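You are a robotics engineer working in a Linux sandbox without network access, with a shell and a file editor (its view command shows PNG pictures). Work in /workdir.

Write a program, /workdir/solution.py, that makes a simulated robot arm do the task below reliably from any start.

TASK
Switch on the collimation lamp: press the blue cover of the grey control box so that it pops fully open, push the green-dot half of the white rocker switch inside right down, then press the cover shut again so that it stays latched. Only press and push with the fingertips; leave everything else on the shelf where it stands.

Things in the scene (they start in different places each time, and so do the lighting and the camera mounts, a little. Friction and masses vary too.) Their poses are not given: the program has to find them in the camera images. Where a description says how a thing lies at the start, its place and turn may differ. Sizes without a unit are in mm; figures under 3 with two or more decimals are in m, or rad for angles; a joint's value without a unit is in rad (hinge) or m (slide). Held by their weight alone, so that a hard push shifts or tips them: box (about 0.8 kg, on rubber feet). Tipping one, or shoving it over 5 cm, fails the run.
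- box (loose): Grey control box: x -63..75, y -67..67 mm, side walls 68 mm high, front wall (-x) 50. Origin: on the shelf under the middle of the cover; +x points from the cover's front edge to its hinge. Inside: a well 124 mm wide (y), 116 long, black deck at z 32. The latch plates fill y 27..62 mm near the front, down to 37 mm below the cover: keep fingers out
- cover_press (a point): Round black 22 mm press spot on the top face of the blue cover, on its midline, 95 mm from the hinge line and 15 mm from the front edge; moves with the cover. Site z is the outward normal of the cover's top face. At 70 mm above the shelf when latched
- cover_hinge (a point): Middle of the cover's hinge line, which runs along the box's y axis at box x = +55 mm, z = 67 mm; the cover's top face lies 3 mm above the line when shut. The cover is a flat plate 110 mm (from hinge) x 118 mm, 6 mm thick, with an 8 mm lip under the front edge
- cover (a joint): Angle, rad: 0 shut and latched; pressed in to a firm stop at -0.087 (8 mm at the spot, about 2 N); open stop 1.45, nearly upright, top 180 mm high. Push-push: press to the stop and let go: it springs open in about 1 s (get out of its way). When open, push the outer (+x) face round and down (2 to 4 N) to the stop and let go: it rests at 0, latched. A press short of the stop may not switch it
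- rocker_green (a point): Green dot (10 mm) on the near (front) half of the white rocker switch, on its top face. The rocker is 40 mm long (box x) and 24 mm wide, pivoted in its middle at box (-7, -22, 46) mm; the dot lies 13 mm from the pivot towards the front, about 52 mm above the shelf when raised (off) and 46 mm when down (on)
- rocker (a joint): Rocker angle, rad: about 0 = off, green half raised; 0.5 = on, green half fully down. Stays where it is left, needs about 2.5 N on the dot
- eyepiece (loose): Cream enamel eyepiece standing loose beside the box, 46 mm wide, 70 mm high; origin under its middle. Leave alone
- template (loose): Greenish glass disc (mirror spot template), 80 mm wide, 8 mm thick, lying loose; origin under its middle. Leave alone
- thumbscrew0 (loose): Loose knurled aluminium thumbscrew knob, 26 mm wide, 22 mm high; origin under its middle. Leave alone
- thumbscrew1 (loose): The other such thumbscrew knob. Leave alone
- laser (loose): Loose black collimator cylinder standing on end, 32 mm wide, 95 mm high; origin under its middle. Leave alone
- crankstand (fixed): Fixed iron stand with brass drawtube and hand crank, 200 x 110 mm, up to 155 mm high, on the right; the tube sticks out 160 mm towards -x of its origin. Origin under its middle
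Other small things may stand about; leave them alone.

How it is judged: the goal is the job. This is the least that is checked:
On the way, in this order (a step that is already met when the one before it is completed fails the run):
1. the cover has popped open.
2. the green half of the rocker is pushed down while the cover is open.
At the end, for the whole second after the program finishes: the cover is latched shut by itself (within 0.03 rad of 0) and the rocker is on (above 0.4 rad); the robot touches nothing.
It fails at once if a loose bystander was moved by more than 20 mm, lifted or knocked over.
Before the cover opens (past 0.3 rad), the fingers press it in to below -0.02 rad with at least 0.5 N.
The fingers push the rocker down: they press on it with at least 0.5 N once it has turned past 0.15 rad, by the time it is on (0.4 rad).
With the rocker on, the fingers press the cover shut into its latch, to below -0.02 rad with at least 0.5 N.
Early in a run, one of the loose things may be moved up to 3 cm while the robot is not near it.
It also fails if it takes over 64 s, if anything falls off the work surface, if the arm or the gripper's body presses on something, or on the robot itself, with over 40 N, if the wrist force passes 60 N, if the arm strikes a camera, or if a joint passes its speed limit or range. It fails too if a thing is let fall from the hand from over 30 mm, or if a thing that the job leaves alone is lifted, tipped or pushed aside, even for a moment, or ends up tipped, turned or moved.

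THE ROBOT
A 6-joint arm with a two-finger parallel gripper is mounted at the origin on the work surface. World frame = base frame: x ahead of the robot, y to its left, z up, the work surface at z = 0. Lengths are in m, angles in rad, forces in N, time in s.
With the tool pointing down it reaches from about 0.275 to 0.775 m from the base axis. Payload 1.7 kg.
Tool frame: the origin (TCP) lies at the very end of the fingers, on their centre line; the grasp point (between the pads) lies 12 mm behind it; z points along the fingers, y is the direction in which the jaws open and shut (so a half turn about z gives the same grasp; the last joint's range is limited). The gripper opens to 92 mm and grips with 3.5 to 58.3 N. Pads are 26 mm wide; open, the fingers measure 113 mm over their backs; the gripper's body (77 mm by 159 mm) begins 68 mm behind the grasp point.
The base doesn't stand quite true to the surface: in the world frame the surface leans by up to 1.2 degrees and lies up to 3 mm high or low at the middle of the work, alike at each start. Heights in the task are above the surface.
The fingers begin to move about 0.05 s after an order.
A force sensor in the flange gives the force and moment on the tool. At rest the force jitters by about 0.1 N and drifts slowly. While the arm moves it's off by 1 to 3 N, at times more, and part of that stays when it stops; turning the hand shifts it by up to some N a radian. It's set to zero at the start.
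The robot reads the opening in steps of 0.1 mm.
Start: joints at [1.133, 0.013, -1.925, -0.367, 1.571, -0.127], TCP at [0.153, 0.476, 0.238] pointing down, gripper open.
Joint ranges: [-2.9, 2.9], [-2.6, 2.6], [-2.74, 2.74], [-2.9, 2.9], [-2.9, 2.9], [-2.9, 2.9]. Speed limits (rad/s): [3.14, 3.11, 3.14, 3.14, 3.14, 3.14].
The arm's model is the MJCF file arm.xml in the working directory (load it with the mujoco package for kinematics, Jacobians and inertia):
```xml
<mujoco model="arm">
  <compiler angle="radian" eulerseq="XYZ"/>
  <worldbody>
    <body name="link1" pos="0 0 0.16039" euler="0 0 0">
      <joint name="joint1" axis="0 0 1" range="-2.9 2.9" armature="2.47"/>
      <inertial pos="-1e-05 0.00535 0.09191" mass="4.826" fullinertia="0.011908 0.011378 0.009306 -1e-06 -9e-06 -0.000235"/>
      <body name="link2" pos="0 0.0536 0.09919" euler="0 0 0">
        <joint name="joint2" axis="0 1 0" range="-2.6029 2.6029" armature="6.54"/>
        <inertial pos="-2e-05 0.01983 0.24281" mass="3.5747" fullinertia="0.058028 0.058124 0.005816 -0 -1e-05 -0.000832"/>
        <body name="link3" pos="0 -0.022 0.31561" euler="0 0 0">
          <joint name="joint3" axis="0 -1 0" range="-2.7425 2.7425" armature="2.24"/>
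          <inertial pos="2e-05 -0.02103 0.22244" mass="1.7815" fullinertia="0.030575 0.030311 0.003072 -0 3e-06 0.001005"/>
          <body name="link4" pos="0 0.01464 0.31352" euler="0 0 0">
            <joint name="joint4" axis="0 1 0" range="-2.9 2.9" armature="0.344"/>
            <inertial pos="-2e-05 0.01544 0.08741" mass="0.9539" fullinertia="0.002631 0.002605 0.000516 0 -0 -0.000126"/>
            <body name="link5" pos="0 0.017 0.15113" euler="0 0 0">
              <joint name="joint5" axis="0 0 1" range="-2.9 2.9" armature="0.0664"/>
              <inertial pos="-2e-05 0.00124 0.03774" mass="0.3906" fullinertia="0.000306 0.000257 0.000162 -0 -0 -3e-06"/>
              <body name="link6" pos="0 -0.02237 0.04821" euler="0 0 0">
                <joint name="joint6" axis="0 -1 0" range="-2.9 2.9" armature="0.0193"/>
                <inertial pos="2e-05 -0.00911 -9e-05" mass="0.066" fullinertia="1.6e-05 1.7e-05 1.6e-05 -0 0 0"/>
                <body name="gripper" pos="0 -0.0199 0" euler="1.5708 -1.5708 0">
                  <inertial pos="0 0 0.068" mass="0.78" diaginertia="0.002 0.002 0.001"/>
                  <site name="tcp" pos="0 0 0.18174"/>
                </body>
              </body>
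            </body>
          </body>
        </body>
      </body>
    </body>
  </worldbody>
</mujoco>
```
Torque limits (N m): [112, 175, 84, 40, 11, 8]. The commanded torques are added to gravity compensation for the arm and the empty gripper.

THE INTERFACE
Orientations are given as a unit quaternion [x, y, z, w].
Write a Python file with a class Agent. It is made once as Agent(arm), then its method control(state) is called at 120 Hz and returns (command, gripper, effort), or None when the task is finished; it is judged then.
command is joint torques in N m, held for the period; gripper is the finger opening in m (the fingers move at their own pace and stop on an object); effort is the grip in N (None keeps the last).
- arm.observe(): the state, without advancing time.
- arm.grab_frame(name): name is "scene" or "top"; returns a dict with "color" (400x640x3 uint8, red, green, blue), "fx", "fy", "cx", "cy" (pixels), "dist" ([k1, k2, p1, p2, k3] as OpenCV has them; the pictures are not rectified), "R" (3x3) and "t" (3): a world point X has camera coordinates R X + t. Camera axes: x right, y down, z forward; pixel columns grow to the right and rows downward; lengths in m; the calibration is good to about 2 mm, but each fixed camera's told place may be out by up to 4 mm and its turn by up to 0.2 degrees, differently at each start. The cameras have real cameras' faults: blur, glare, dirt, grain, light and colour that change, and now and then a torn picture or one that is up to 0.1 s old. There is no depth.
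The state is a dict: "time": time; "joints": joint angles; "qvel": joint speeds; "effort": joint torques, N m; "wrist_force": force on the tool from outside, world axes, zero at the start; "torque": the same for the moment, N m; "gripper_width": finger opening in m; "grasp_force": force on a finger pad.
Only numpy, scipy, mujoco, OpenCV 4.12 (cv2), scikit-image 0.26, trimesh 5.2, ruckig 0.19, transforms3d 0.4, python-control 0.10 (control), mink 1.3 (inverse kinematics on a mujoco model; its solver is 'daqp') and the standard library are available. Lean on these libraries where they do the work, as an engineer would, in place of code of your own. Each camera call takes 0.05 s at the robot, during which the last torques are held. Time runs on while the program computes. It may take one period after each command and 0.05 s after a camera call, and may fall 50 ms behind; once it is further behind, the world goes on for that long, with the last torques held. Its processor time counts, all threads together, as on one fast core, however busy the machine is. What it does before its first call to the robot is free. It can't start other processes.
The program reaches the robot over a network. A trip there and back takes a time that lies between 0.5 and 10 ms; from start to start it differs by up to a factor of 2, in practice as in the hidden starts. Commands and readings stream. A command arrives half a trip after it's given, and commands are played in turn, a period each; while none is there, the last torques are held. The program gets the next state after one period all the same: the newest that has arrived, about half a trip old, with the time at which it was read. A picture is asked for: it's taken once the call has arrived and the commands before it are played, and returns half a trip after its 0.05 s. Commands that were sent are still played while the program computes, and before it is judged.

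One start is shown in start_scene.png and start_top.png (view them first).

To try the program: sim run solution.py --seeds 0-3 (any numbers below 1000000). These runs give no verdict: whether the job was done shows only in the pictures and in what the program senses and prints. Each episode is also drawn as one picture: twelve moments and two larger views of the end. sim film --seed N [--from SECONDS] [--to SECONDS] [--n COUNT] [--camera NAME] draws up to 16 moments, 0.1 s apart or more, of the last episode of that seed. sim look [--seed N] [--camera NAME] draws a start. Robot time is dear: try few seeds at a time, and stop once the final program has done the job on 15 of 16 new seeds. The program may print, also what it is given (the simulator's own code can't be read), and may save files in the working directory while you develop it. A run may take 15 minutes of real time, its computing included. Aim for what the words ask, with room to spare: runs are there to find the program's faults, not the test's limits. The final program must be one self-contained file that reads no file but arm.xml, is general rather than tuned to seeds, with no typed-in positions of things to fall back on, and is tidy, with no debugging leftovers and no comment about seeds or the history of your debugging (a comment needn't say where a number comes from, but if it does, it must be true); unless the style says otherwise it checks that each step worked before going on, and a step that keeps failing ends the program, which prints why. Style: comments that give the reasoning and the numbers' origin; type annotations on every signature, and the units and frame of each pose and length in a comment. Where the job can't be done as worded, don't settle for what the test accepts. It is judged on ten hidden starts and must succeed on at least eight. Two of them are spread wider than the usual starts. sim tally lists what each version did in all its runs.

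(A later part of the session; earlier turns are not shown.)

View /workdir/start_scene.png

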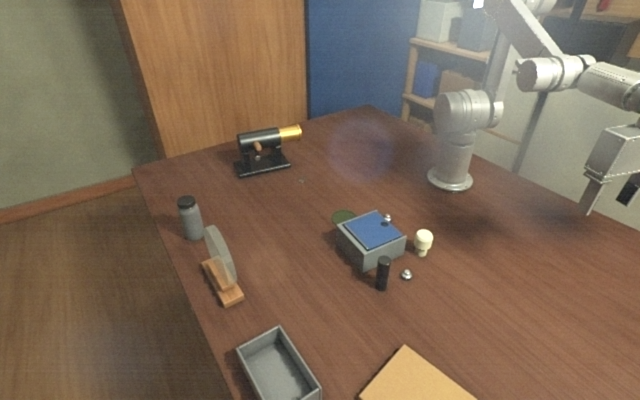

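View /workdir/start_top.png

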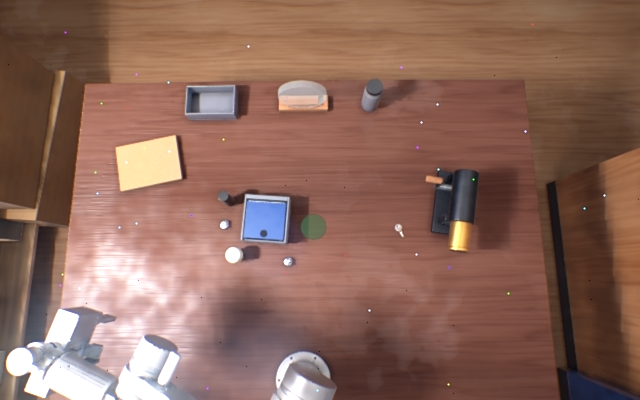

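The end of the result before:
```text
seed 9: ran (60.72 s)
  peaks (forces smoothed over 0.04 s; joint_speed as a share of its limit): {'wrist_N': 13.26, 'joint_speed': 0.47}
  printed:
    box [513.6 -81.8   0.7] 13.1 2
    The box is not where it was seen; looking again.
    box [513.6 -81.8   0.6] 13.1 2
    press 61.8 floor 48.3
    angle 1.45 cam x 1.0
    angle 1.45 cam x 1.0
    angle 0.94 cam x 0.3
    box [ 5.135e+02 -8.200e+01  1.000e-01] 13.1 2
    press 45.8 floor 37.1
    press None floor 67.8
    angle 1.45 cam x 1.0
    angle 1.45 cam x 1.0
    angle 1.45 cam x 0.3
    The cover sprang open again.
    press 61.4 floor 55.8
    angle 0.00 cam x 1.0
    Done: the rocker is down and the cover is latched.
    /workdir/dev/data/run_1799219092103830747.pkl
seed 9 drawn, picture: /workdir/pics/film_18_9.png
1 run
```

```bash
cd /workdir; cat > dev/tb.py <<'E'
import os,sys,pickle,glob;os.chdir('/workdir');sys.path.insert(0,'.')
from solution import *
np.set_printoptions(linewidth=200,precision=1,suppress=True)
fr,L=pickle.load(open(sorted(glob.glob('dev/data/run*'))[-1],'rb'));T=[i for i in range(0,len(fr),3) if fr[i]['name']=='top'];V=[View(fr[i:i+3]) for i in T]
s=sight_cover(V[1],Box(np.array([.513,-.082,0]),.2));print(s.tint);I=[]
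for v,i in zip(V,T):
    print(silhouette_errors(v,s));u=tuple(map(float,v.project(s.outline.origin[None]+[0,0,.07])[0]))
    I.append(cv2.resize(cv2.getRectSubPix(fr[i]['color'],(80,80),u),None,fx=4,fy=4))
cv2.imwrite('dev/c.png',np.hstack(I)[...,::-1])
for p in sorted(glob.glob('dev/data/run*')):
    fr,L=pickle.load(open(p,'rb'));V=[View(fr[i:i+3]) for i in range(0,len(fr),3)]
    o=sight_cover(V[0],search_cover(V[:2])).outline
    for v in (V[2],V[-1]):
        n,_=fit_outline(v,o);print((n.origin-o.origin)*1e3,round(n.yaw-o.yaw,3),end='  ')
    print()
E
python dev/tb.py; cat solution.py; awk 'length>100' solution.py; python -m pyflakes solution.py
```

View /workdir/dev/c.png

```text
0.10839301347732544
[  53.6   56.5   63.3   94.1  136.4  178.   217.4  304.1  362.8  425.2  508.2  604.9  713.6  785.   912.2 1009.4 1102.  1223.2 1324.5 1420.7 1498. ]
[  54.6   55.9   63.1   92.4  135.   176.8  216.8  302.   359.3  417.2  496.8  587.   688.9  757.5  879.7  975.  1068.8 1189.9 1290.3 1391.2 1479.5]
[820.9 808.7 798.  792.4 804.3 815.2 823.5 829.2 829.3 813.2 775.6 759.1 744.7 732.  738.5 762.1 804.3 814.5 836.7 818.6 730.2]
[864.3 850.  836.7 823.3 825.1 830.3 838.6 832.2 825.  809.1 773.6 750.6 736.7 730.  734.2 744.2 773.4 776.  793.1 773.5 684.9]
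[1.4 0.9 0. ] 0.014  [ 1.1 -0.1  0. ] -0.007  
[-0.2  0.1  0. ] 0.0  [0.6 0.4 0. ] 0.001  
[0.7 0.5 0. ] -0.002  [ 1.5 -0.3  0. ] -0.001  
[1.7 1.5 0. ] -0.02  [ 0.3 -0.3  0. ] -0.0  
[-0.2  0.   0. ] -0.002  [ 0.4 -0.   0. ] -0.001  
"""Switch on the collimation lamp: pop the cover, push the rocker, latch the cover.

The shut fingers serve as one blunt stylus. The cameras give the box's place and turn,
touch gives its height, and every press ends on a force, not at a planned depth.

Units are m, rad, N and s throughout. Frames:
  world  the robot's base frame;
  box    origin on the shelf under the middle of the cover, +x towards the hinge, z up.
"""
from collections import deque
from dataclasses import dataclass, replace
from typing import Any, Callable, Generator

import cv2
import mink
import mujoco
import numpy as np
import ruckig
from scipy.optimize import least_squares
from scipy.spatial.transform import Rotation
from scipy.special import expit

Array = np.ndarray
Steps = Generator[None, None, Any]  # a piece of the job; it yields once per control period

DT = 1 / 120  # s, the control period

# From the task's description. Lengths and points: m, box frame. Angles: rad.
COVER_LENGTH, COVER_WIDTH, COVER_THICKNESS = 0.110, 0.118, 0.006
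COVER_TOP = 0.070
HINGE = np.array([0.055, 0.0, 0.067])
SPOT = np.array([-0.040, 0.0, COVER_TOP])
SPOT_RADIUS = 0.011
GREEN_DOT_ON = np.array([-0.020, -0.022, 0.046])
OPEN_ANGLE = 1.45
PRESS_RADIUS = 0.095  # from the hinge line to the spot
STOP_HEIGHT = COVER_TOP - 0.087 * PRESS_RADIUS  # of the spot, pressed in to its stop

# The hand leans back, away from the hinge, so that the fingertips press with one known
# edge, the "nose". All hand positions below are positions of the nose.
NOSE = np.array([-0.013, 0.0, 0.0])  # m, tool frame: half of a pad's 26 mm
COVER_LEAN = 0.14  # rad; more than the 0.087 the cover slopes at its stop
ROCKER_LEAN = 0.30  # rad; more than the 0.25 the rocker slopes when on (half its travel)
# m, box frame: outside the cover's sweep (x > -0.056), and well above the 95 mm laser.
CLEAR = np.array([-0.090, 0.0, 0.140])
# m, box frame: where travel starts and ends, 30 mm higher than the open cover's top.
OVERHEAD = np.array([SPOT[0], 0.0, 0.210])
TRIAL_ANGLES = np.linspace(0, OPEN_ANGLE, 21)  # rad; cover angles tried against a picture
# rad. The cover rests only at either end, so these leave room for a reading's error.
OPEN_SEEN, SHUT_SEEN = 1.25, 0.2
ATTEMPTS = 3


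class StepFailed(Exception):
    """A step keeps failing, or it is unsafe to go on; the message says why."""


@dataclass(frozen=True)
class Box:
    """The box's pose."""

    origin: Array  # m, world
    yaw: float  # rad, about world z

    def world(self, points: Array) -> Array:
        """Box-frame points (m, shape (..., 3)) in the world frame (m)."""
        return self.origin + np.asarray(points) @ Rotation.from_euler("z", self.yaw).as_matrix().T


def spot_at(angle: float) -> Array:
    """The press spot (m, box frame) with the cover at this angle (rad)."""
    return HINGE + Rotation.from_euler("y", angle).apply(SPOT - HINGE)


# ------------------------------------------------------------------------------- vision


class View:
    """One camera's picture: the median of a few frames, against grain and torn frames."""

    def __init__(self, frames: list[dict]) -> None:
        last = frames[-1]
        self.rotation, self.shift = last["R"], last["t"]  # world to camera; shift in m
        self.position = -self.rotation.T @ self.shift  # m, world
        self.matrix = np.array([[last["fx"], 0, last["cx"]], [0, last["fy"], last["cy"]], [0, 0, 1]])
        self.distortion = last["dist"]
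        a, b, c = (frame["color"] for frame in frames)
        colour = np.maximum(np.minimum(a, b), np.minimum(np.maximum(a, b), c)).astype(np.float32)
        # Blue less red stays clearly positive on the cover even under glare. Clipping at
        # zero makes the reddish shelf look like the grey box, so neither pulls on an edge.
        self.blueness = np.maximum(colour[..., 2] - colour[..., 0], 0)
        # The same relative to the light, for a face in shade; the 20 calms grain in the dark.
        self.tint = self.blueness / (colour[..., 2] + colour[..., 0] + 20)
        self.brightness = cv2.cvtColor(colour, cv2.COLOR_RGB2GRAY)

    def project(self, points: Array) -> Array:
        """Pixels (column, row) of world points (m, shape (..., 3))."""
        pixels, _ = cv2.projectPoints(points.reshape(-1, 3), cv2.Rodrigues(self.rotation)[0],
                                      self.shift, self.matrix, self.distortion)
        return pixels.reshape(*points.shape[:-1], 2).astype(np.float32)

    def sample(self, image: Array, points: Array) -> Array:
        """The image's values at a grid of world points (m, shape (rows, columns, 3))."""
        return cv2.remap(image, self.project(points), None, cv2.INTER_LINEAR)


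def cover_plane(xs: Array, ys: Array) -> Array:
    """A grid of points (m) at the shut cover's height, in the frame of xs and ys (m)."""
    return np.stack(np.meshgrid(xs, ys, [COVER_TOP], indexing="ij"), axis=-1)[:, :, 0]


def cover_pattern(x: Array, y: Array, yaw: float, blur: float) -> Array:
    """1 on the shut cover and 0 off it, at offsets x, y (m) from its middle.

    The cover is turned by yaw (rad) from the offsets' frame; blur (m) softens its edge.
    """
    along = np.abs(x * np.cos(yaw) + y * np.sin(yaw))
    across = np.abs(y * np.cos(yaw) - x * np.sin(yaw))
    return expit((COVER_LENGTH / 2 - along) / blur) * expit((COVER_WIDTH / 2 - across) / blur)


def search_cover(views: list[View]) -> Box:
    """The best cover-sized blue square within reach; its yaw is open to quarter turns."""
    cell = 0.007  # m; coarse, but well within what fit_outline pulls in
    grid = cover_plane(np.arange(0.12, 0.88, cell), np.arange(-0.6, 0.6, cell))  # m, world
    # The geometric mean keeps only what both cameras put at this height, which drops
    # the blue things in the background.
    first, second = (view.sample(view.blueness, grid) + 5 for view in views)
    blue = np.sqrt(first * second)
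    half = 13  # cells; the turned cover and a rim around it
    x, y = np.mgrid[-half:half + 1, -half:half + 1] * cell
    found = []
    for yaw in np.radians(np.arange(-45, 45, 10)):
        pattern = cover_pattern(x, y, yaw, cell / 2).astype(np.float32)
        _, score, _, (column, row) = cv2.minMaxLoc(cv2.matchTemplate(blue, pattern, cv2.TM_CCOEFF))
        found.append((score, Box(grid[row + half, column + half] * [1, 1, 0], yaw)))
    return max(found, key=lambda item: item[0])[1]


def fit_outline(view: View, guess: Box) -> tuple[Box, float]:
    """The pose that lays the shut cover on this view's blue patch, at the guess's height.

    Also returns the correlation between model and picture (1 is perfect).
    """
    span = np.arange(-0.096, 0.097, 0.004)  # m, box frame; leaves room for a 3 cm shift
    grid = cover_plane(span, span)
    blue = view.sample(view.blueness, guess.world(grid)).ravel()
    x, y = grid[..., 0].ravel(), grid[..., 1].ravel()

    def misfit(p: Array) -> Array:
        """p: shift x, y (m, guess's frame), turn (rad), blur (m), contrast, background."""
        return p[4] * cover_pattern(x - p[0], y - p[1], p[2], p[3]) + p[5] - blue

    fit = least_squares(misfit, [0, 0, 0, 0.004, np.ptp(blue) + 1, 0], method="lm",
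                        x_scale=[0.01, 0.01, 0.2, 0.003, 50, 50], ftol=1e-4, max_nfev=150)
    match = np.sqrt(max(0.0, 1 - np.var(fit.fun) / (np.var(blue) + 1))) if np.ptp(blue) > 10 else 0.0
    return Box(guess.world([*fit.x[:2], 0]), guess.yaw + fit.x[2]), match


def find_spot(view: View, box: Box) -> tuple[Array, float]:
    """The black spot (m, world) near where this pose puts it, and its correlation."""
    cell, half, slack = 0.001, 14, 8  # m; cells to the cover's front edge; cells searched
    span = np.arange(-half - slack, half + slack + 1) * cell
    grid = box.world(cover_plane(SPOT[0] + span, SPOT[1] + span))
    radius = np.hypot(*np.mgrid[-half:half + 1, -half:half + 1]) * cell
    pattern = expit((radius - SPOT_RADIUS) / 0.0015).astype(np.float32)
    scores = cv2.matchTemplate(view.sample(view.brightness, grid), pattern, cv2.TM_CCOEFF_NORMED)
    _, score, _, (column, row) = cv2.minMaxLoc(scores)
    return grid[row + half, column + half], score


@dataclass(frozen=True)
class Sighting:
    """The shut cover as one camera sees it, that camera's calibration error included."""

    camera: Array  # m, world
    outline: Box
    spot: Array  # m, world, at the nominal height
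    tint: float  # the cover's level in View.tint


def sight_cover(view: View, guess: Box) -> Sighting | None:
    """The shut cover near the guess, or None if this view doesn't show it clearly."""
    outline, _ = fit_outline(view, guess)
    # The cover is nearly square; only the spot tells which edge is the front.
    turns = [replace(outline, yaw=outline.yaw + k * np.pi / 2) for k in (0, 1, -1, 2)]
    outline, match = fit_outline(view, max(turns, key=lambda box: find_spot(view, box)[1]))
    spot, spot_match = find_spot(view, outline)
    # A clear view scores about 0.9 or more on both; a wrong edge stayed under 0.8 on the spot.
    if match < 0.7 or spot_match < 0.8:
        return None
    middle = np.linspace(-0.025, 0.025, 5)  # m, box frame
    level = np.median(view.sample(view.tint, outline.world(cover_plane(middle, middle))))
    return Sighting(view.position, outline, spot, float(level))


def fuse(sightings: list[Sighting], shelf: float, shelf_error: float) -> Box:
    """The box pose from the rays to the spot and the shelf's height (m, world; +- error)."""
    ray_error = 0.003  # m; about what 4 mm and 0.2 degrees at most amount to at this range

    def misfit(spot: Array) -> Array:
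        """Weighted distances of a spot position (m, world) from the rays and the height."""
        rays = [np.cross(spot - s.camera, s.spot - s.camera) / np.linalg.norm(s.spot - s.camera)
                for s in sightings]
        return np.append(np.ravel(rays) / ray_error, (spot[2] - COVER_TOP - shelf) / shelf_error)

    spot = least_squares(misfit, sightings[0].spot, method="lm").x
    yaw = float(np.angle(sum(np.exp(1j * s.outline.yaw) for s in sightings)))
    return Box(Box(spot, yaw).world(-SPOT), yaw)


def silhouette_errors(view: View, shut: Sighting) -> Array:
    """How badly the cover at each of TRIAL_ANGLES fits the blue in this view.

    `shut` is from the same camera, so that its calibration error cancels.
    """
    plate = np.array([[x, y, z] for x in (-COVER_LENGTH, 0)
                      for y in (-COVER_WIDTH / 2, COVER_WIDTH / 2)
                      for z in (-COVER_THICKNESS / 2, COVER_THICKNESS / 2)])  # m, from the hinge
    corners = view.project(shut.outline.world(
        [HINGE + Rotation.from_euler("y", angle).apply(plate) for angle in TRIAL_ANGLES]))
    left, top, width, height = cv2.boundingRect(corners.reshape(-1, 2))
    seen = cv2.getRectSubPix(view.tint, (width, height),
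                             (left + (width - 1) / 2, top + (height - 1) / 2))
    # Soft threshold: the tint of the cover's faces still differs somewhat with their light.
    seen = np.clip((seen / shut.tint - 0.25) / 0.4, 0, 1)
    errors = []
    for pixels in corners:
        drawn = np.zeros_like(seen)
        cv2.fillConvexPoly(drawn, cv2.convexHull(np.rint(pixels - [left, top]).astype(np.int32)), 1)
        errors.append(np.sum((cv2.GaussianBlur(drawn, (0, 0), 1.0) - seen) ** 2))
    return np.array(errors)


# ------------------------------------------------------------------------------- motion


def hand_pose(box: Box, nose: Array, lean: float) -> Array:
    """A hand pose from the nose's place (m, box frame) and the lean (rad).

    A hand pose is [x, y, z of the nose (m, world), yaw (rad, world), lean (rad)].
    The gripper body's long side lies along the hinge, so it stays off the open cover.
    """
    return np.array([*box.world(nose), box.yaw, lean])


class Hand:
    """Makes the nose follow a hand pose (see hand_pose) by joint torques."""

    BANDWIDTH = 18.0  # rad/s; leaves phase margin with some 20 ms of delay in the loop
    # N m; about 70 % of the Coulomb friction fitted to a logged run, since friction varies.
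    FRICTION = np.array([3.5, 5.0, 1.7, 0.85, 0.3, 0.3])
    ELBOW_RANGE = (-2.6, -0.4)  # rad; neither folded onto itself nor stretched straight
    BUMP_FORCE = 25.0  # N; above any press of ours, below the 40 N that is not allowed

    def __init__(self) -> None:
        self.model = mujoco.MjModel.from_xml_path("arm.xml")
        self.model.opt.gravity[:] = 0  # the robot compensates gravity itself
        self.model.joint("joint3").range = self.ELBOW_RANGE
        self.data = mujoco.MjData(self.model)
        self.plan = mink.Configuration(self.model)
        # Orientation is cheap, so at the ends of the reach the lean gives way, not the place.
        self.task = mink.FrameTask("tcp", "site", position_cost=1.0, orientation_cost=0.05)
        self.limits = [mink.ConfigurationLimit(self.model, gain=0.1),
                       mink.VelocityLimit(self.model, {f"joint{i + 1}": 2.2 for i in range(6)})]
        self.plan_speed = np.zeros(6)  # rad/s
        self.integral = np.zeros(6)  # rad s
        self.forces: deque[Array] = deque(maxlen=4)  # N, world
        self.nose = np.zeros(3)  # m, world, measured
        self.target = np.zeros(5)  # hand pose

    @property
    def force(self) -> Array:
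        """The lightly smoothed force on the hand (N, world)."""
        return np.mean(self.forces, axis=0)

    def sense(self, state: dict) -> None:
        """Takes in a new reading; the first one also sets the pose to hold."""
        self.data.qpos[:], self.data.qvel[:] = state["joints"], state["qvel"]
        mujoco.mj_forward(self.model, self.data)
        tcp = self.data.site("tcp")
        axes = tcp.xmat.reshape(3, 3)
        self.nose = tcp.xpos + axes @ NOSE
        if not self.forces:
            self.target = np.array([*self.nose, np.arctan2(axes[1, 0], axes[0, 0]), 0])
            self.plan.update(self.data.qpos)
            self.advance_plan()  # absorbs the small step to exactly upright without a jolt
        self.forces.append(np.array(state["wrist_force"]))

    def advance_plan(self) -> Array:
        """Moves the planned joints to self.target; returns the speeds (rad/s) that takes."""
        yaw, lean = self.target[3:]
        turn = Rotation.from_euler("ZYX", [yaw, -lean, np.pi])
        self.task.set_target(mink.SE3.from_rotation_and_translation(
            mink.SO3(turn.as_quat(scalar_first=True)), self.target[:3] - turn.apply(NOSE)))
        speed = mink.solve_ik(self.plan, [self.task], DT, "daqp", damping=1e-5, limits=self.limits)
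        self.plan.integrate_inplace(speed, DT)
        return speed

    def torques(self) -> Array:
        """Computed-torque PID control (N m) towards self.target."""
        error = self.plan.q - self.data.qpos
        speed = self.advance_plan()
        # rad/s^2; capped against jolts where a joint limit sets in.
        acceleration = np.clip((speed - self.plan_speed) / DT, -12, 12)
        self.plan_speed = speed
        # The integral takes up the rest of the friction; it is capped against wind-up.
        self.integral = np.clip(self.integral + error * DT, -0.005, 0.005)
        wanted = (acceleration + 1.7 * self.BANDWIDTH * (speed - self.data.qvel)
                  + self.BANDWIDTH ** 2 * (error + 3 * self.integral))
        torques = np.zeros(6)
        mujoco.mj_mulM(self.model, self.data, torques, wanted)
        return torques + self.data.qfrc_bias + self.FRICTION * np.tanh(speed / 0.01)

    def wait(self, duration: float) -> Steps:
        """Holds the pose for duration (s)."""
        for _ in range(round(duration / DT)):
            yield

    def follow(self, path: Callable[[float], Array], length: float, speed: float,
               acceleration: float) -> Steps:
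        """Runs along the hand poses path(0..1), of this length (m); limits in m/s, m/s^2."""
        move = ruckig.InputParameter(1)
        move.target_position = [length]
        move.max_velocity, move.max_acceleration = [speed], [acceleration]
        move.max_jerk = [7 * acceleration]
        profile = ruckig.Trajectory(1)
        ruckig.Ruckig(1).calculate(move, profile)
        tare = self.force
        for time in np.arange(DT, profile.duration + DT, DT):
            self.target = path(profile.at_time(min(time, profile.duration))[0][0] / length)
            yield
            # Turning the hand shifts the reading by several N, so the zero trails it by 1 s.
            tare = tare + (self.force - tare) * DT
            if np.linalg.norm(self.force - tare) > self.BUMP_FORCE:
                raise StepFailed(f"the hand bumped into something at {self.nose.round(3)} m")

    def move(self, goal: Array, speed: float = 0.18, acceleration: float = 0.8) -> Steps:
        """Goes straight to a hand pose; limits in m/s, m/s^2."""
        start = self.target
        # A radian of turn counts as 0.25 m, about the distance from wrist to nose.
        length = np.linalg.norm((goal - start) * [1, 1, 1, 0.25, 0.25])
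        if length > 1e-4:
            yield from self.follow(lambda s: start + s * (goal - start), length, speed, acceleration)

    def press(self, force: float, floor: float) -> Steps:
        """Creeps down until the force has risen by `force` (N), at most to floor (m, world z).

        Returns the nose's height (m, world z) on the firm stop, or None if it met none.
        """
        creep, step = 0.012, 0.003  # m/s; m/s per period, to start and stop without a jolt
        yield from self.wait(0.15)
        tare, speed = self.force[2], 0.0
        firm = done = False
        while speed > 0 or not done:
            firm = firm or self.force[2] - tare > force
            done = firm or self.target[2] < floor
            speed = float(np.clip(speed + (-step if done else step), 0, creep))
            self.target = self.target - [0, 0, speed * DT, 0, 0]
            yield
        yield from self.wait(0.2)
        return float(self.nose[2]) if firm else None


# ------------------------------------------------------------------------------ the job


class Agent:
    """Runs the job as one generator, a step of it in each control period."""

    def __init__(self, arm: Any) -> None:
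        cv2.setNumThreads(1)
        self.arm = arm
        self.hand = Hand()
        self.lookout = np.zeros(5)  # hand pose from which both cameras are used
        self.sightings: dict[str, Sighting] = {}  # of the shut cover, by camera
        self.job = self.run()

    def control(self, state: dict) -> tuple[Array, float, float] | None:
        """Joint torques (N m), finger opening (m) and grip (N), or None at the end."""
        self.hand.sense(state)
        try:
            next(self.job)
        except StopIteration:
            return None
        except StepFailed as failure:
            print(f"Stopped: {failure}.")
            return None
        return self.hand.torques(), 0.0, 20.0

    def run(self) -> Steps:
        """The whole job."""
        self.lookout = self.hand.target  # the start pose hides the work from neither camera
        box = yield from self.open_cover()
        yield from self.push_rocker(box)
        yield from self.shut_cover(box)
        print("Done: the rocker is down and the cover is latched.")

    def look(self, camera: str) -> Steps:
        """Returns a View. The arm must be at rest: a camera call freezes the torques."""
        yield from self.hand.wait(0.15)
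        frames = []
        for _ in range(3):
            frames.append(self.arm.grab_frame(camera))
            yield from self.hand.wait(0.05)
        return View(frames)

    def survey(self) -> Steps:
        """Goes to the lookout and returns a View by each camera, by name."""
        hand = self.hand
        yield from hand.move(np.array([*hand.target[:2], self.lookout[2], hand.target[3], 0]))
        yield from hand.move(self.lookout, speed=0.3)
        views = {}
        for camera in ("scene", "top"):
            views[camera] = yield from self.look(camera)
        return views

    def reach_cover(self) -> Steps:
        """Finds the shut cover, sets self.sightings, hovers at the spot and returns the Box."""
        hand = self.hand
        for _ in range(ATTEMPTS + 1):
            views = yield from self.survey()
            guess = search_cover(list(views.values()))
            self.sightings = {}
            for camera, view in views.items():
                yield from hand.wait(0.05)  # lets the control loop catch up between fits
                if sighting := sight_cover(view, guess):
                    self.sightings[camera] = sighting
            # The scene camera is a must: the working arm hides the box from the top one.
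            if "scene" not in self.sightings:
                continue
            # The shelf's lean and offset leave its height open by some mm until it is touched.
            box = fuse(list(self.sightings.values()), shelf=0.0, shelf_error=0.004)
            yield from hand.move(hand_pose(box, OVERHEAD, 0), speed=0.3)
            yield from hand.move(hand_pose(box, SPOT + [-0.01, 0, 0.05], COVER_LEAN))
            # The box may have been moved while the hand was still far from it.
            before = self.sightings["scene"].outline
            now, _ = fit_outline((yield from self.look("scene")), before)
            if np.linalg.norm(now.origin - before.origin) < 0.004 and abs(now.yaw - before.yaw) < 0.08:
                return box
            print("The box is not where it was seen; looking again.")
        raise StepFailed("the cameras don't show the shut cover in a steady place")

    def cover_is(self, state: str, box: Box) -> Steps:
        """Returns whether the released cover has come to rest "open" or "shut", as given."""

        def reading(views: dict[str, View]) -> str:
            """The state that best fits these views together."""
            errors = sum(silhouette_errors(view, self.sightings[camera])
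                         for camera, view in views.items() if camera in self.sightings)
            angle = TRIAL_ANGLES[np.argmin(errors)]
            return "open" if angle > OPEN_SEEN else "shut" if angle < SHUT_SEEN else "part open"

        yield from self.hand.wait(1.2)  # the cover takes about 1 s to spring open
        if reading({"scene": (yield from self.look("scene"))}) == state:
            return True
        # From behind the hinge, two cover angles give almost the same silhouette. So ask
        # the top camera too before pressing again, which would undo a step that worked.
        seen = reading((yield from self.survey()))
        if seen == "part open":
            raise StepFailed("the cover stays part open")
        yield from self.hand.move(hand_pose(box, OVERHEAD, 0), speed=0.3)
        return seen == state

    def open_cover(self) -> Steps:
        """Pops the cover open. Returns the Box, with its height now known by touch."""
        hand = self.hand
        for attempt in range(ATTEMPTS):
            box = yield from self.reach_cover()
            # The creep starts and may end 14 mm out, twice what the shelf's height can be off.
            yield from hand.move(hand_pose(box, SPOT + [0, 0, 0.014], COVER_LEAN))
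            # Three times the spring's 2 N means the stop; a retry presses harder.
            height = yield from hand.press(6.0 + 3 * attempt, box.origin[2] + STOP_HEIGHT - 0.014)
            # Briskly up and back, so that the cover swings free.
            yield from hand.move(hand_pose(box, CLEAR, 0), speed=0.28, acceleration=2.0)
            if (yield from self.cover_is("open", box)):
                if height is None:
                    raise StepFailed("the cover's stop wasn't felt, so the box's height is unknown")
                return fuse(list(self.sightings.values()), shelf=height - STOP_HEIGHT,
                            shelf_error=0.0005)
            print("The cover stayed shut.")
        raise StepFailed("the cover doesn't open when pressed")

    def push_rocker(self, box: Box) -> Steps:
        """Pushes the green half down, and checks by the height at which it stops."""
        hand = self.hand
        # The nose aims at the front of the 10 mm dot: an error towards the pivot costs
        # leverage, while past the rocker's end the fingertips' face still pushes it.
        for x_offset in (-0.003, -0.008, 0.001):  # m, box frame
            aim = GREEN_DOT_ON + [x_offset, 0, 0]
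            above = hand_pose(box, [aim[0], aim[1], 0.11], ROCKER_LEAN)
            yield from hand.move(above)
            yield from hand.move(hand_pose(box, aim + [0, 0, 0.016], ROCKER_LEAN))
            # Three times the 2.5 N it needs; the floor keeps the nose off the deck.
            height = yield from hand.press(7.5, box.origin[2] + aim[2] - 0.009)
            yield from hand.move(above)
            # A rocker that is still off is nowhere in its front half lower than 3 mm
            # above the pressed dot, and the deck is 14 mm below it.
            if height is not None and -0.006 < height - box.origin[2] - aim[2] < 0.0015:
                return
            print("The rocker wasn't felt at its 'on' height.")
        raise StepFailed("the rocker doesn't go down to its stop")

    def shut_cover(self, box: Box) -> Steps:
        """Pushes the cover round into its latch and sees that it stays there."""
        hand = self.hand
        first, last = OPEN_ANGLE + 0.25, 0.08  # rad; 24 mm behind the cover, 8 mm short of shut

        def arc(s: float) -> Array:
            """The hand pose at share s of the swing; upright at first, to miss the top edge."""
            return hand_pose(box, spot_at(first + s * (last - first)), COVER_LEAN * s)

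        for attempt in range(ATTEMPTS):
            yield from hand.move(hand_pose(box, OVERHEAD, 0))
            yield from hand.move(hand_pose(box, [spot_at(first)[0], 0, OVERHEAD[2]], 0))
            yield from hand.move(arc(0))
            # Slowly and at the spot, far from the hinge, so the sideways push can't tip the box.
            yield from hand.follow(arc, (first - last) * PRESS_RADIUS, speed=0.05, acceleration=0.3)
            # The force is counted on top of the spring's, which already bears on the nose.
            yield from hand.press(5.0 + 3 * attempt, box.origin[2] + STOP_HEIGHT - 0.006)
            # One smooth release: a second dip would open the latch again.
            yield from hand.move(hand_pose(box, SPOT + [0, 0, 0.012], COVER_LEAN), speed=0.05)
            yield from hand.move(hand_pose(box, CLEAR, 0))
            if (yield from self.cover_is("shut", box)):
                return
            print("The cover sprang open again.")
        raise StepFailed("the cover doesn't stay latched")
        self.matrix = np.array([[last["fx"], 0, last["cx"]], [0, last["fy"], last["cy"]], [0, 0, 1]])
    match = np.sqrt(max(0.0, 1 - np.var(fit.fun) / (np.var(blue) + 1))) if np.ptp(blue) > 10 else 0.0
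            yield from self.follow(lambda s: start + s * (goal - start), length, speed, acceleration)
            if np.linalg.norm(now.origin - before.origin) < 0.004 and abs(now.yaw - before.yaw) < 0.08:
```

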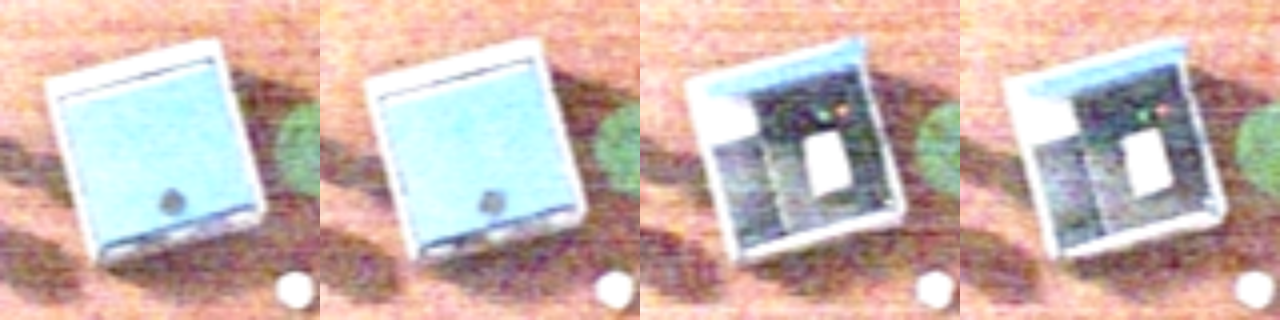

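```bash
cd /workdir; python - <<'E'
s=open('solution.py').read()
def r(a,b):
    global s
    assert s.count(a)==1,a
    s=s.replace(a,b)
r("median of a few frames","median of three frames")
r('''np.array([[last["fx"], 0, last["cx"]], [0, last["fy"], last["cy"]], [0, 0, 1]])''','''np.array([[last["fx"], 0, last["cx"]],
                                [0, last["fy"], last["cy"]], [0, 0, 1]])''')
r('''    match = np.sqrt(max(0.0, 1 - np.var(fit.fun) / (np.var(blue) + 1))) if np.ptp(blue) > 10 else 0.0
''','''    # The 1 makes a blank patch, which any pose fits, score zero.
    match = np.sqrt(max(0.0, np.var(blue) - np.var(fit.fun)) / (np.var(blue) + 1))
''')
r('''            yield from self.follow(lambda s: start + s * (goal - start), length, speed, acceleration)''','''            yield from self.follow(lambda s: start + s * (goal - start), length,
                                   speed, acceleration)''')
r('''            yield from hand.move(hand_pose(box, SPOT + [-0.01, 0, 0.05], COVER_LEAN))
            # The box may have been moved while the hand was still far from it.
''','''            # The box may have been moved while the hand was far from it, so look once more
            # from close by, with the fingers just in front so that they don't hide the cover.
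            yield from hand.move(hand_pose(box, SPOT + [-0.025, 0, 0.055], COVER_LEAN))
''')
r('''            if np.linalg.norm(now.origin - before.origin) < 0.004 and abs(now.yaw - before.yaw) < 0.08:
                return box
            print("The box is not where it was seen; looking again.")''','''            shift, turn = np.linalg.norm(now.origin - before.origin), abs(now.yaw - before.yaw)
            if shift < 0.005 and turn < 0.08:  # m, rad; over twice the fit's scatter
                print(f"Box at {box.origin.round(3)} m, turned {box.yaw:.2f} rad.")
                return box
            print(f"The box is {shift * 1000:.0f} mm from where it was seen; looking again.")''')
r('''            if height is not None and -0.006 < height - box.origin[2] - aim[2] < 0.0015:
                return
''','''            offset = np.inf if height is None else height - box.origin[2] - aim[2]  # m, up
            if -0.006 < offset < 0.0015:
                print(f"The rocker stopped {offset * 1000:+.1f} mm from the dot's 'on' height.")
                return
''')
r("# A clear view scores about 0.9 or more on both; a wrong edge stayed under 0.8 on the spot.","# Clear views score about 0.9 or more on both; an edge without the spot scores under 0.8.")
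r("def hand_pose","def hand_pose")
open('solution.py','w').write(s)
E
awk 'length>100' solution.py; sim run solution.py --seeds 100-103
```

```text
seed 100: ran (26.53 s)
  peaks (forces smoothed over 0.04 s; joint_speed as a share of its limit): {'wrist_N': 9.25, 'joint_speed': 0.48}
  printed:
    Box at [0.505 0.13  0.002] m, turned -0.23 rad.
    The rocker stopped -1.0 mm from the dot's 'on' height.
    Done: the rocker is down and the cover is latched.
seed 101: ran (27.22 s)
  peaks (forces smoothed over 0.04 s; joint_speed as a share of its limit): {'wrist_N': 9.77, 'joint_speed': 0.37}
  printed:
    Box at [ 0.653 -0.07  -0.001] m, turned -0.00 rad.
    The rocker stopped -0.6 mm from the dot's 'on' height.
    Done: the rocker is down and the cover is latched.
seed 102: ran (26.67 s)
  peaks (forces smoothed over 0.04 s; joint_speed as a share of its limit): {'wrist_N': 11.22, 'joint_speed': 0.56}
  printed:
    Box at [0.486 0.041 0.004] m, turned 0.23 rad.
    The rocker stopped -0.5 mm from the dot's 'on' height.
    Done: the rocker is down and the cover is latched.
seed 103: ran (27.11 s)
  peaks (forces smoothed over 0.04 s; joint_speed as a share of its limit): {'wrist_N': 9.2, 'joint_speed': 0.49}
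  printed:
    Box at [ 0.526 -0.041  0.003] m, turned 0.11 rad.
    The rocker stopped -0.7 mm from the dot's 'on' height.
    Done: the rocker is down and the cover is latched.
seed 100 drawn, picture: /workdir/pics/film_22_100.png
seed 101 drawn, picture: /workdir/pics/film_22_101.png
seed 102 drawn, picture: /workdir/pics/film_22_102.png
seed 103 drawn, picture: /workdir/pics/film_22_103.png
4 run
```

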